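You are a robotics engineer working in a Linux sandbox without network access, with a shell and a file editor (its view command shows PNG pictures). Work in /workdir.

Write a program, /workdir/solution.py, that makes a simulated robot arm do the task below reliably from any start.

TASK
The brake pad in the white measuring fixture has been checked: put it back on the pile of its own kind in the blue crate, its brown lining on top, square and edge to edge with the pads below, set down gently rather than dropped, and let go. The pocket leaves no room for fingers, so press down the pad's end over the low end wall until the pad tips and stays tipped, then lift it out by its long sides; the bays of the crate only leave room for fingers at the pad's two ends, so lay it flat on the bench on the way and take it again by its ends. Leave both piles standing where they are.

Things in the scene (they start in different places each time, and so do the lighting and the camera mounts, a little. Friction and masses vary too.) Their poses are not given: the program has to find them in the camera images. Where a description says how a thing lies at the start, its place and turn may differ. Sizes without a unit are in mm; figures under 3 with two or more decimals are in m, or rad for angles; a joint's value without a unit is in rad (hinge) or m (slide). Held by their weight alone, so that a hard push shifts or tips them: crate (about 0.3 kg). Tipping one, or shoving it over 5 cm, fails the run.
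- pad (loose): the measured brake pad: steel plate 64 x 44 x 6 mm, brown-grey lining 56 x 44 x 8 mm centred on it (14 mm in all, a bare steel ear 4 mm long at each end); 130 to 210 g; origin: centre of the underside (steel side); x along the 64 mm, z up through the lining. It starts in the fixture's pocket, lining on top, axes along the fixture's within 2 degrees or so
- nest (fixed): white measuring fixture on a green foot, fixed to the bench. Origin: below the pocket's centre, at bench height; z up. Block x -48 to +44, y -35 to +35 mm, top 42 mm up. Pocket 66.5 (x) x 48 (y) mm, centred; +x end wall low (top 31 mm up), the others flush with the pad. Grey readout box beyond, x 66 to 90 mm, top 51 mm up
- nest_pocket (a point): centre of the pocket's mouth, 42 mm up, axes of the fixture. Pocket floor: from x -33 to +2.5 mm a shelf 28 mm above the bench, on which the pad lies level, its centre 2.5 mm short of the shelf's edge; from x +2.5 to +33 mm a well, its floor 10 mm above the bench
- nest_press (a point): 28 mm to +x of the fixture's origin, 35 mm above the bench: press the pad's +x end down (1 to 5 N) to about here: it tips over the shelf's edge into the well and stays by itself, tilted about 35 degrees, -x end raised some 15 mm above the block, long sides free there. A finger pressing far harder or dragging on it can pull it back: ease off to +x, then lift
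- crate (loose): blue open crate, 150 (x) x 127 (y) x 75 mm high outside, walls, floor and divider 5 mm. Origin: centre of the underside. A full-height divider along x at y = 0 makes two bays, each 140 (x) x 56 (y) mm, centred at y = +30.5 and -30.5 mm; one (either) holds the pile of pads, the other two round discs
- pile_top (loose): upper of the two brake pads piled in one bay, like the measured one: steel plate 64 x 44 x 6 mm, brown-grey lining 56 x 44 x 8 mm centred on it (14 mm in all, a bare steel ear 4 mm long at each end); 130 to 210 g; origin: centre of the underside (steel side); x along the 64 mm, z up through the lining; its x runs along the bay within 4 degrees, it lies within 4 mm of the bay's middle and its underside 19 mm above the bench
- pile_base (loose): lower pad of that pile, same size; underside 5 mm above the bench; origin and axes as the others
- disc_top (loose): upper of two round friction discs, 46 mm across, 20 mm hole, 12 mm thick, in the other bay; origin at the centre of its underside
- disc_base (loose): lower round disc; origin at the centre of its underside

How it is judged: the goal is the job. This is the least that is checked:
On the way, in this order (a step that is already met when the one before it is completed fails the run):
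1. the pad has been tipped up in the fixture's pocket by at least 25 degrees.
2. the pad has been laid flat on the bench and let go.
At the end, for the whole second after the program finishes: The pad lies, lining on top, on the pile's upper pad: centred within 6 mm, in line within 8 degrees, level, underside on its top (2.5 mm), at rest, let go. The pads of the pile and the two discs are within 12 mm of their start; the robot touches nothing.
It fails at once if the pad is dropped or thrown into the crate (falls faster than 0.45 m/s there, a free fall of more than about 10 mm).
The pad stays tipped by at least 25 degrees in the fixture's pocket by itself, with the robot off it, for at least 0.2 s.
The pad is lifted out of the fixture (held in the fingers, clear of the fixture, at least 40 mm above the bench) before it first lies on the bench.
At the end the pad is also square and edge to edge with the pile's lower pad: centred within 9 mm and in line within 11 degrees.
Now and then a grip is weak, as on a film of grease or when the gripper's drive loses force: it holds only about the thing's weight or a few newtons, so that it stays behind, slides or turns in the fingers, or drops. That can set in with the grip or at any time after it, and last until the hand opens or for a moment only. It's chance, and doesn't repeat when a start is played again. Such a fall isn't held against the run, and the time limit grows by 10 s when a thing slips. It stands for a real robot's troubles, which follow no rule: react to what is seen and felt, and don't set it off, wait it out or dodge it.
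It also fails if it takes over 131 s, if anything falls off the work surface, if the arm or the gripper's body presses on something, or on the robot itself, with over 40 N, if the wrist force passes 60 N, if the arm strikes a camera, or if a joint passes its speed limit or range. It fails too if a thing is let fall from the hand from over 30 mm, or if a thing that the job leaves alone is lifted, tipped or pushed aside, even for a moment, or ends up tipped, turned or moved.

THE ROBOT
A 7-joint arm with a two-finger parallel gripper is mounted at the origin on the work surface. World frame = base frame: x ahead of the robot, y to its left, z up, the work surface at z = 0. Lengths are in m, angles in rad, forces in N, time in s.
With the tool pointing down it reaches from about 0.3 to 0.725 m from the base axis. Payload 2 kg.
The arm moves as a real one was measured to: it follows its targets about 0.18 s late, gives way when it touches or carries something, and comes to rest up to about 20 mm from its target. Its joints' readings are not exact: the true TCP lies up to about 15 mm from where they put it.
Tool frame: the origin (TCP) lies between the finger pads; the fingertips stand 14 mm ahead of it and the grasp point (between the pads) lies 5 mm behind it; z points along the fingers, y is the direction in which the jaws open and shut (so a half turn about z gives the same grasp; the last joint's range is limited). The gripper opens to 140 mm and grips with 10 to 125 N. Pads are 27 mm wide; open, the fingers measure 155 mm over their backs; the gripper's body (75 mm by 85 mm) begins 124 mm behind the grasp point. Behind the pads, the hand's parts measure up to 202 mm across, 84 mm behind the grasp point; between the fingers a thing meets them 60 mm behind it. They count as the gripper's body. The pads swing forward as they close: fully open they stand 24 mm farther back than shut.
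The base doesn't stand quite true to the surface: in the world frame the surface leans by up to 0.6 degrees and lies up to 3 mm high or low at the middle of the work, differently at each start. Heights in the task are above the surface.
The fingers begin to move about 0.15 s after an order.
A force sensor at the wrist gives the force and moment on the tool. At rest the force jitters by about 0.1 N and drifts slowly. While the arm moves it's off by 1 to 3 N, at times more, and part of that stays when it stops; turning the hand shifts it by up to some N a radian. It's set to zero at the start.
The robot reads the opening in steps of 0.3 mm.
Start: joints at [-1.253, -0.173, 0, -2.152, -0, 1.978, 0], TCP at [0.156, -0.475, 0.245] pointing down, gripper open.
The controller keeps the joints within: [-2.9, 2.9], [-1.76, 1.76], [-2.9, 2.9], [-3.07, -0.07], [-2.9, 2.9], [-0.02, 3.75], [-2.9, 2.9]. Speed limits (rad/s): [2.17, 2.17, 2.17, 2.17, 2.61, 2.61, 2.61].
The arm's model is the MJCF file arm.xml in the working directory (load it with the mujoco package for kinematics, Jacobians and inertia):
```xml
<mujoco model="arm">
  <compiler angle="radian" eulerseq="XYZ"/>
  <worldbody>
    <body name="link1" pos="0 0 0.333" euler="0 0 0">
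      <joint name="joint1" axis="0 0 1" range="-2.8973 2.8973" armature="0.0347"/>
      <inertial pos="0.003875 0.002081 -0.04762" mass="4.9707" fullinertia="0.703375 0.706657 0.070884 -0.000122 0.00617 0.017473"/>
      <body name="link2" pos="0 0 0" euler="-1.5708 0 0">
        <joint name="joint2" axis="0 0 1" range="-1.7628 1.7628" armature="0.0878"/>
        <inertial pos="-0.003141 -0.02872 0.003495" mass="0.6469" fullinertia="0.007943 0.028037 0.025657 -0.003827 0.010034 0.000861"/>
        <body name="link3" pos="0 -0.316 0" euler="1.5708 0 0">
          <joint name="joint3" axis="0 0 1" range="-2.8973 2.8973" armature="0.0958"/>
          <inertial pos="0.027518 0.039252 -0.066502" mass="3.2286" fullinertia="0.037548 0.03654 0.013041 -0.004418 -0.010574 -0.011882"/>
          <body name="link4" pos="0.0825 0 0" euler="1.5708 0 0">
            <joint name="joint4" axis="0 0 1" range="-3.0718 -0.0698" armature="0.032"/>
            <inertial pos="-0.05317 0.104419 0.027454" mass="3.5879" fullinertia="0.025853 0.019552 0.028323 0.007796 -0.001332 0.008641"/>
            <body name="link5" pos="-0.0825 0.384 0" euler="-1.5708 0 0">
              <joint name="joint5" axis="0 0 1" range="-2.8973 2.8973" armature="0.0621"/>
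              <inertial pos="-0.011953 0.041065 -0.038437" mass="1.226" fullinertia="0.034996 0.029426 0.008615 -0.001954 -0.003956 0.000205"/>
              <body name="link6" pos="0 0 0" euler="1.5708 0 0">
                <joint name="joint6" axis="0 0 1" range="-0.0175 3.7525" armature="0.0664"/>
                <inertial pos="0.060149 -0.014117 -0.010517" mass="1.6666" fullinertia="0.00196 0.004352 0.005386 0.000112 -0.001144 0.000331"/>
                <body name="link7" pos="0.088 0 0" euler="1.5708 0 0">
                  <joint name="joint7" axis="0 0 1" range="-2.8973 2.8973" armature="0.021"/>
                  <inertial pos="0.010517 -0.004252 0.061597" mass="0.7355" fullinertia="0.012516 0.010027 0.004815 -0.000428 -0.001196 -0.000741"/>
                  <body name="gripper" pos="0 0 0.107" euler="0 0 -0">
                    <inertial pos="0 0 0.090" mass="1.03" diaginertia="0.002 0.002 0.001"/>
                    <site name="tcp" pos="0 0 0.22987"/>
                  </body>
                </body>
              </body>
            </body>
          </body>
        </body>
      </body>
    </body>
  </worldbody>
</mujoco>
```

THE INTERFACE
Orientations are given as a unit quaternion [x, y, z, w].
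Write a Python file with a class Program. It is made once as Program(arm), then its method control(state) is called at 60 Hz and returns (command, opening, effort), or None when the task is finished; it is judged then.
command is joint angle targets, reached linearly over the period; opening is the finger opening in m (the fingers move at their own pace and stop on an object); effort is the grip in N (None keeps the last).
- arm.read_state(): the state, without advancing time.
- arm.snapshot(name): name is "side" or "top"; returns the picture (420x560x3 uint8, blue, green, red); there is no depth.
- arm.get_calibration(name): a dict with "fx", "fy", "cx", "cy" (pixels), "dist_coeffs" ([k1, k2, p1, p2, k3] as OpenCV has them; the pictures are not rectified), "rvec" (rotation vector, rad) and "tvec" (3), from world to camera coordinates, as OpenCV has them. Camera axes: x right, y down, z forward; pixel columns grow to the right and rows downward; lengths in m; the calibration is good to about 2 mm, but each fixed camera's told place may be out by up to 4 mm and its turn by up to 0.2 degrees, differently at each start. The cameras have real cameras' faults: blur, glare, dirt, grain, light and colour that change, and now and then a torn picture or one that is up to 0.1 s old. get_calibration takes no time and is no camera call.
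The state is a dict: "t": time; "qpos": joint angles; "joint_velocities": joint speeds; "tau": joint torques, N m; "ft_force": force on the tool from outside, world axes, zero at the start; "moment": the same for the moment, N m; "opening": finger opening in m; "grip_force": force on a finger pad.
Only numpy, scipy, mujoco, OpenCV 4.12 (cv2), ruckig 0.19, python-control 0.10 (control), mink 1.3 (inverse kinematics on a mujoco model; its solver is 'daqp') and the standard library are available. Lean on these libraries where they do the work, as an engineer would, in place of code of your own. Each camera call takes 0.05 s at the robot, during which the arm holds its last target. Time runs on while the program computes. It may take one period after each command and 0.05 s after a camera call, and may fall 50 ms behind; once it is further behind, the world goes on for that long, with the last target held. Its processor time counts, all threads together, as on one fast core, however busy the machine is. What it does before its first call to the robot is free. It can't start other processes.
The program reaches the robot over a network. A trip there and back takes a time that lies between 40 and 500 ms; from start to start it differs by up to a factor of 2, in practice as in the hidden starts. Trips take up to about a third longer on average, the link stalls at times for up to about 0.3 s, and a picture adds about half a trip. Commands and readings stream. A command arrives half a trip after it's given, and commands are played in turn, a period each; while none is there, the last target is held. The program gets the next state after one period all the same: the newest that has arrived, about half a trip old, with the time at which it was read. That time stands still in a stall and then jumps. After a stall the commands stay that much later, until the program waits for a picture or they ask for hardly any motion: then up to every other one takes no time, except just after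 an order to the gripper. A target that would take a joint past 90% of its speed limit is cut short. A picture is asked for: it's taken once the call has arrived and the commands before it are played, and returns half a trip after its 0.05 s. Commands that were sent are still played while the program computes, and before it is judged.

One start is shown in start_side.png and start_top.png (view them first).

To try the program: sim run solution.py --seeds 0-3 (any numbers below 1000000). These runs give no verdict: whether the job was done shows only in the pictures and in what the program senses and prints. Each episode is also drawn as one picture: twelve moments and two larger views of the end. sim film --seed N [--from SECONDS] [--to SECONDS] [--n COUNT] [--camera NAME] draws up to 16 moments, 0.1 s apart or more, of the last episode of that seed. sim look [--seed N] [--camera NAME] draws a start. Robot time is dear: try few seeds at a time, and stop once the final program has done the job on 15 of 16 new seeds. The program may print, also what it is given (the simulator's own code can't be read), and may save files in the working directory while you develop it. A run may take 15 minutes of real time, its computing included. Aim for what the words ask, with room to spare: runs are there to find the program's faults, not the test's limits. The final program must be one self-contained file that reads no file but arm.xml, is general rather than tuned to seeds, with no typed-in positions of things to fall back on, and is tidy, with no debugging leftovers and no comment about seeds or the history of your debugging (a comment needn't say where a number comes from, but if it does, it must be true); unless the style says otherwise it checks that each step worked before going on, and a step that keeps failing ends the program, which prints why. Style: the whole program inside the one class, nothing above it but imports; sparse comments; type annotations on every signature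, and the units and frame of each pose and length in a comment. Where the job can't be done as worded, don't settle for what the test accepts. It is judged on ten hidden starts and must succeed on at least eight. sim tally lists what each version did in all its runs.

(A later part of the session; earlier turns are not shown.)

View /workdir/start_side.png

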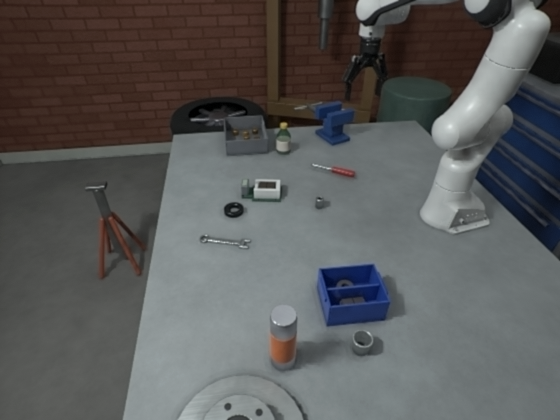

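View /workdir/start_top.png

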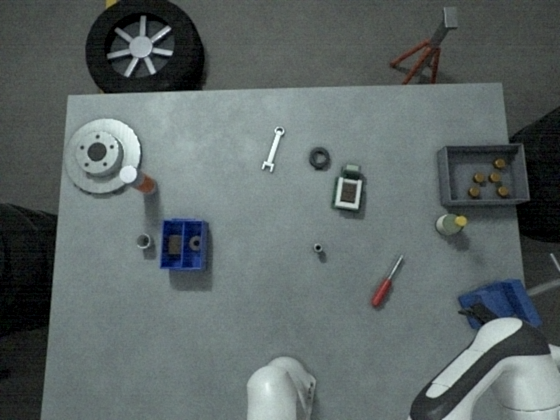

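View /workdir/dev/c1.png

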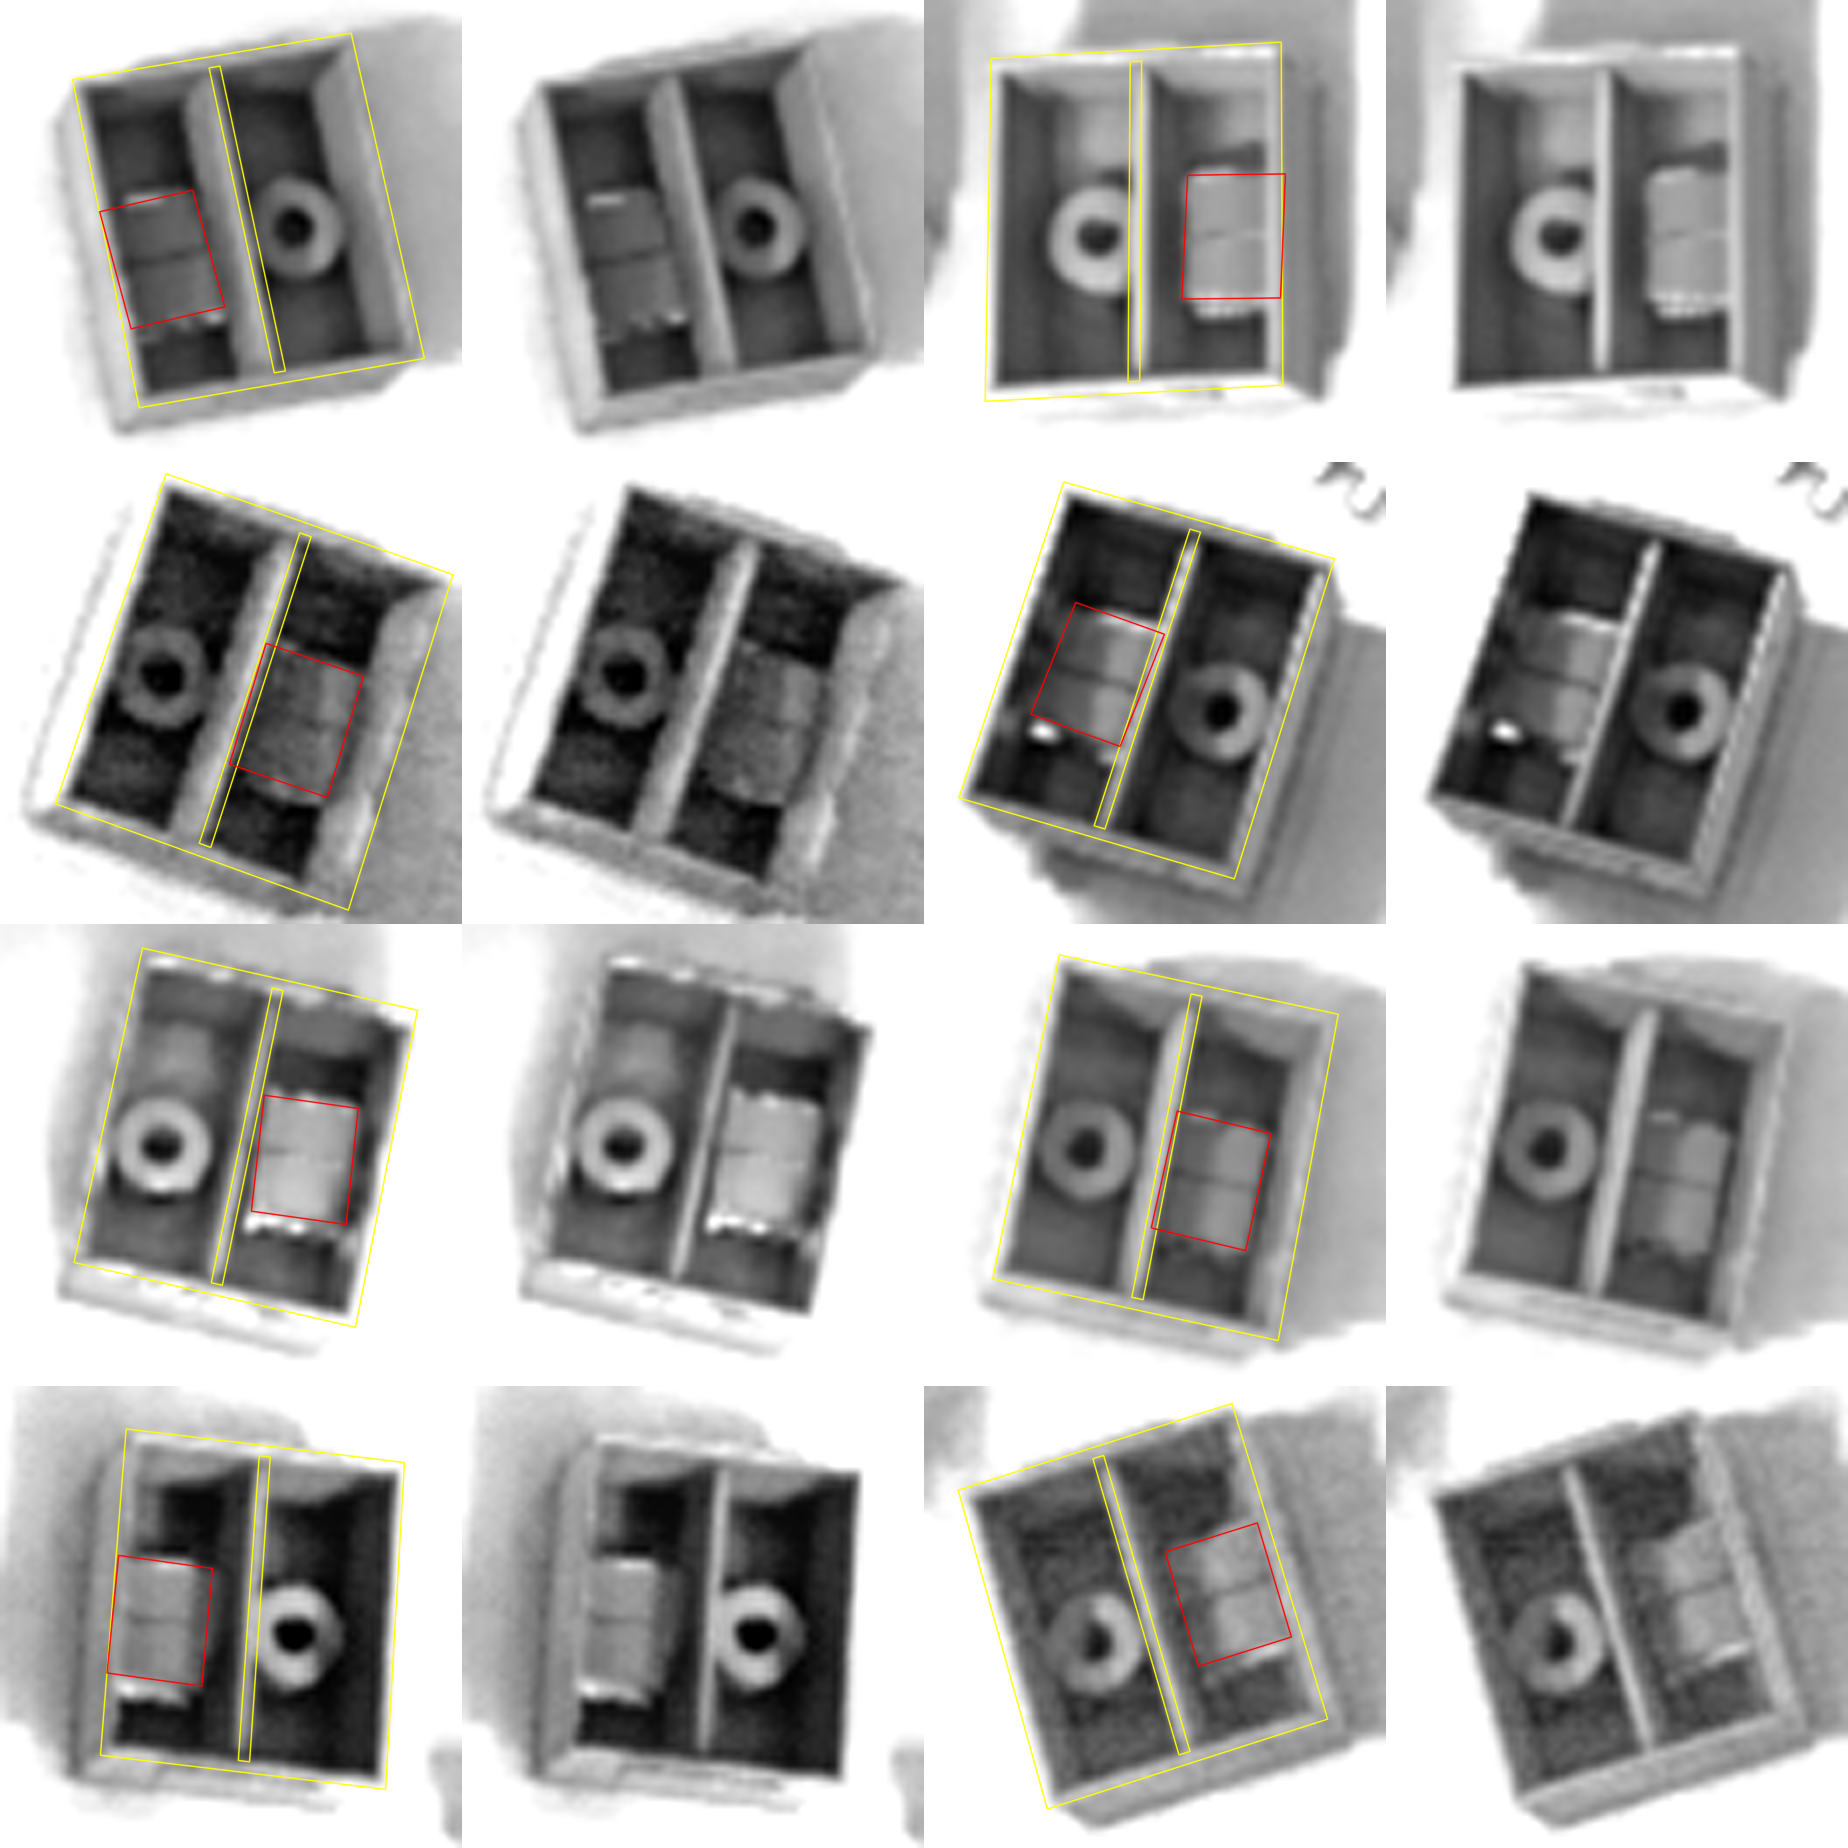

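```bash
cd /workdir; sed -i 's/cv2.projectPoints(points.reshape(-1, 3), /cv2.projectPoints(points.reshape(-1, 3).copy(), /' solution.py; python dev/off.py
```

View /workdir/dev/c1.png

```text
[(np.float64(0.036923076923076927), -0.0305), (np.float64(0.4461538461538462), 0.0305)]
0 [ 0.5067  0.1273 -0.8833] [ 0.5814 -0.2265  0.1843] [-0.0029  0.0295  0.1212] [ 0.534 -0.069] 1.83 4.84 1.1
[(np.float64(0.5107692307692308), -0.0305), (np.float64(0.2), 0.0305)]
1 [ 0.4624 -0.3333  0.3032] [ 0.5651  0.3358 -0.0741] [-0.0015 -0.0295  0.0056] [0.564 0.168] 2.16 3.79 1.01
Traceback (most recent call last):
  File "/workdir/dev/off.py", line 12, in <module>
    P.nest=P._find_nest(pic);t1=time.process_time();P.crate=P._find_crate(pic);t2=time.process_time();P.pile=P._find_pile(pic);P.spot=P._find_spot(pic)
           ~~~~~~~~~~~~^^^^^
  File "/workdir/solution.py", line 507, in _find_nest
    raise self.Failed("cannot see the fixture with the pad in it")
solution.Program.Failed: cannot see the fixture with the pad in it
```

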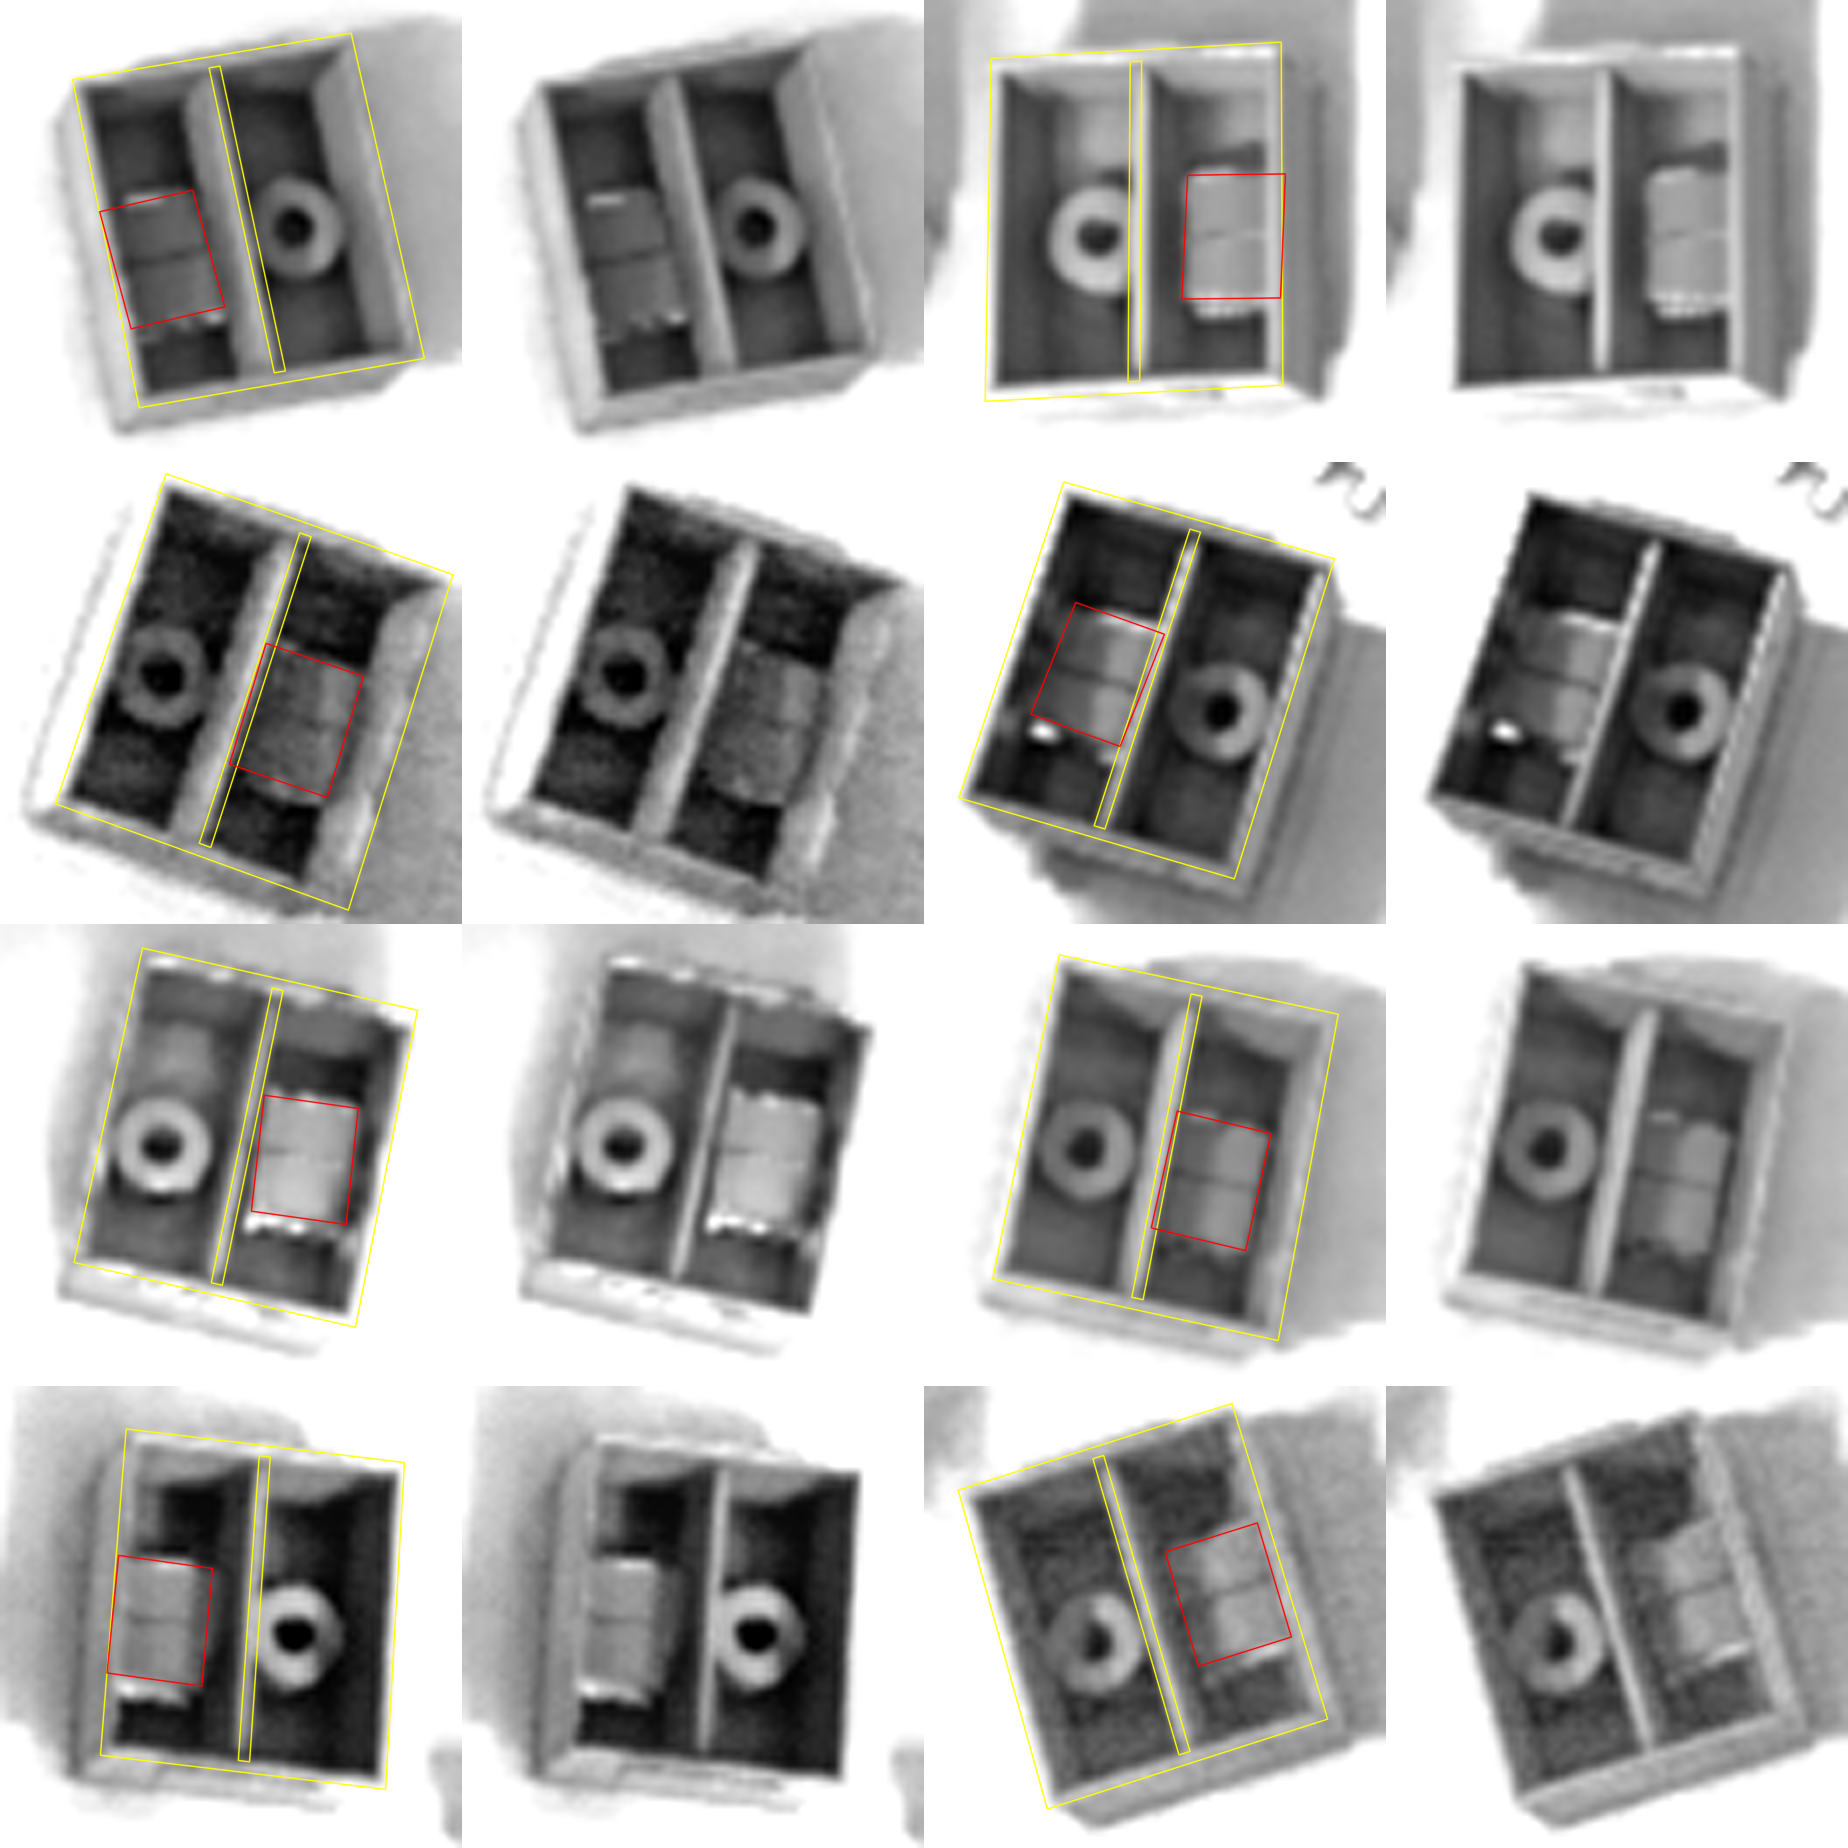

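```bash
cd /workdir; python - <<'E'
s=open('solution.py').read()
s=s.replace("luma = np.log(self._map(picture, self.NEST_TOP)[..., 0] + 0.1)\n        x, y = self._template_grid(16, 14)","luma = np.sqrt(self._map(picture, self.NEST_TOP)[..., 0])\n        x, y = self._template_grid(16, 14)")
s=s.replace("""core / core.sum()))
        options = []
        for _, place in self._match(luma, np.float32(0.8 * block - 0.4 * lining), promise, np.pi)[:2]:
""","""core / core.sum()))
        promise[np.linalg.norm(self.grid - self.crate[:2], axis=-1) < 0.12] = 0
        options = []
        for _, place in self._match(luma, np.float32(0.8 * block - 0.4 * lining), promise, np.pi)[:1]:
""")
s=s.replace("self.nest, self.crate = self._find_nest(picture), self._find_crate(picture)","self.crate = self._find_crate(picture)\n        self.nest = self._find_nest(picture)")
s=s.replace("        return sorted(found, key","        print([(round(a,2),b) for a,b in sorted(found, key=lambda option: -option[0])[:2]])\n        return sorted(found, key")
open('solution.py','w').write(s)
s=open('dev/off.py').read()
s=s.replace("P.nest=P._find_nest(pic);t1=time.process_time();P.crate=P._find_crate(pic)","P.crate=P._find_crate(pic);t1=time.process_time();P.nest=P._find_nest(pic)")
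open('dev/off.py','w').write(s)
E
OMP_NUM_THREADS=1 OPENBLAS_NUM_THREADS=1 python -m cProfile -s tottime dev/off.py | head -60
```

```text
[(0.73, array([ 0.5822, -0.2277,  0.2618])), (0.62, array([ 0.57 , -0.228,  0.   ]))]
[(0.8, array([0.5065, 0.1309, 2.2253])), (0.55, array([ 0.681, -0.552,  0.   ]))]
[(np.float64(0.036923076923076927), -0.0305), (np.float64(0.4461538461538462), 0.0305)]
0 [ 0.5067  0.1273 -0.8833] [ 0.5814 -0.2265  0.1843] [-0.0029  0.0295  0.1212] [ 0.534 -0.069] 1.61 0.42 0.33
[(0.68, array([0.5719, 0.3406, 3.0107])), (0.68, array([0.561, 0.339, 0.   ]))]
[(0.8, array([ 0.4589, -0.3322,  0.2618])), (0.5, array([0.7243, 0.6036, 0.2618]))]
[(np.float64(0.5107692307692308), -0.0305), (np.float64(0.2), 0.0305)]
1 [ 0.4624 -0.3333  0.3032] [ 0.5651  0.3358 -0.0741] [-0.0015 -0.0295  0.0056] [0.564 0.168] 1.29 0.57 0.33
[(0.75, array([ 0.453 , -0.309 ,  2.7489])), (0.61, array([ 0.4499, -0.323 ,  2.8798]))]
[(0.81, array([0.4138, 0.1219, 2.7489])), (0.55, array([0.4115, 0.3473, 2.7489]))]
[(np.float64(0.5292307692307693), -0.0305), (np.float64(0.036923076923076927), 0.0305)]
2 [ 0.4167  0.1212 -0.3865] [ 0.4507 -0.3122 -0.3554] [ 0.0011 -0.0325 -0.0042] [ 0.516 -0.162] 1.82 0.42 0.12
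[(0.81, array([0.5805, 0.116 , 2.8798])), (0.56, array([0.6012, 0.114 , 2.8798]))]
[(0.86, array([ 0.5548, -0.1664,  0.2618])), (0.5, array([ 0.684, -0.552,  0.   ]))]
[(np.float64(0.22153846153846155), -0.0305), (np.float64(0.6461538461538462), 0.0305)]
3 [ 0.5573 -0.1673  0.258 ] [ 0.5777  0.1168 -0.2735] [ 0.0015  0.026  -0.0787] [ 0.468 -0.057] 0.92 0.36 0.33
[(0.76, array([ 0.6342, -0.2503,  2.8798])), (0.72, array([ 0.6529, -0.2547,  2.8798]))]
[(0.86, array([0.534, 0.21 , 0.   ])), (0.52, array([0.3964, 0.3383, 2.0944]))]
[(np.float64(0.676923076923077), -0.0305), (np.float64(0.36), 0.0305)]
4 [ 0.5372  0.2111 -0.0056] [ 0.6388 -0.2479 -0.2624] [ 0.0094 -0.0347  0.0508] [ 0.474 -0.183] 1.07 0.36 0.21
[(0.77, array([ 0.5479, -0.2127,  2.8798])), (0.74, array([ 0.5358, -0.21  ,  2.8798]))]
[(0.83, array([0.5178, 0.3127, 0.6545])), (0.51, array([0.3934, 0.3202, 0.1309]))]
[(np.float64(0.5292307692307693), -0.0305), (np.float64(0.12923076923076923), 0.0305)]
5 [0.5185 0.3147 0.6919] [ 0.5438 -0.2114 -0.2225] [-0.0014 -0.0265 -0.008 ] [ 0.576 -0.051] 1.08 0.58 0.34
[(0.76, array([ 0.6107, -0.1811,  3.0107])), (0.7, array([ 0.6263, -0.1844,  3.0107]))]
[(0.82, array([0.5249, 0.2858, 0.1309])), (0.52, array([0.6386, 0.2884, 1.7017]))]
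[(np.float64(0.5907692307692308), -0.0305), (np.float64(0.036923076923076927), 0.0305)]
6 [0.529  0.2854 0.1215] [ 0.6147 -0.179  -0.137 ] [-0.0054 -0.0314  0.0333] [ 0.624 -0.015] 0.93 0.4 0.33
[(0.75, array([ 0.4121, -0.2996,  2.8798])), (0.65, array([ 0.4   , -0.2969,  2.8798]))]
[(0.84, array([0.5276, 0.2775, 0.5236])), (0.53, array([0.585 , 0.3061, 2.2253]))]
[(np.float64(0.5476923076923077), -0.0305), (np.float64(0.11384615384615385), 0.0305)]
7 [0.5294 0.28   0.5488] [ 0.4144 -0.2978 -0.291 ] [-0.0028 -0.0354 -0.008 ] [ 0.471 -0.144] 1.35 0.39 0.37
[(0.74, array([ 0.5625, -0.3287,  3.0107])), (0.68, array([ 0.5743, -0.3315,  3.0107]))]
[(0.81, array([0.3899, 0.2258, 0.2618])), (0.52, array([0.7209, 0.6007, 2.8798]))]
[(np.float64(0.20615384615384616), -0.0305), (np.float64(0.5846153846153846), 0.0305)]
8 [0.3935 0.2268 0.2218] [ 0.5641 -0.3283 -0.0953] [-0.0021  0.0334 -0.0196] [ 0.399 -0.231] 0.76 0.39 0.27
[(0.79, array([0.5725, 0.2303, 0.3927])), (0.75, array([0.5825, 0.2343, 0.2618]))]
[(0.84, array([ 0.6238, -0.1669,  0.3927])), (0.57, array([ 0.684, -0.546,  0.   ]))]
[(np.float64(0.6923076923076923), -0.0305), (np.float64(0.3323076923076923), 0.0305)]
9 [ 0.6248 -0.168   0.3924] [0.574  0.2294 0.3336] [ 0.0041 -0.0399  0.0519] [0.414 0.156] 1.05 0.44 0.31
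         1824643 function calls (1808334 primitive calls) in 21.026 seconds

   Ordered by: internal time

   ncalls  tottime  percall  cumtime  percall filename:lineno(function)
     1826    7.232    0.004   11.022    0.006 solution.py:413(_render)
     2114    2.396    0.001    2.485    0.001 _linalg.py:382(solve)
       70    1.589    0.023   16.511    0.236 solution.py:431(_fit)
    64428    1.472    0.000    1.472    0.000 {method 'reduce' of 'numpy.ufunc' objects}
     2880    1.091    0.000    1.091    0.000 {matchTemplate}
       90    0.753    0.008    0.753    0.008 {projectPoints}
    38448    0.609    0.000    0.609    0.000 {method 'astype' of 'numpy.ndarray' objects}
    28834    0.559    0.000    0.559    0.000 {method 'argmax' of 'numpy.ndarray' objects}
     2910    0.521    0.000    0.521    0.000 {GaussianBlur}
    28834    0.509    0.000    0.509    0.000 {method 'nonzero' of 'numpy.ndarray' objects}
     1862    0.377    0.000    0.377    0.000 {method 'partition' of 'numpy.ndarray' objects}
     3054    0.261    0.000    0.358    0.000 solution.py:138(_frame)
       50    0.147    0.003    0.147    0.003 {undistortPoints}
    28834    0.136    0.000    0.230    0.000 fromnumeric.py:41(_wrapit)
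    58040    0.111    0.000    0.876    0.000 fromnumeric.py:51(_wrapfunc)
```

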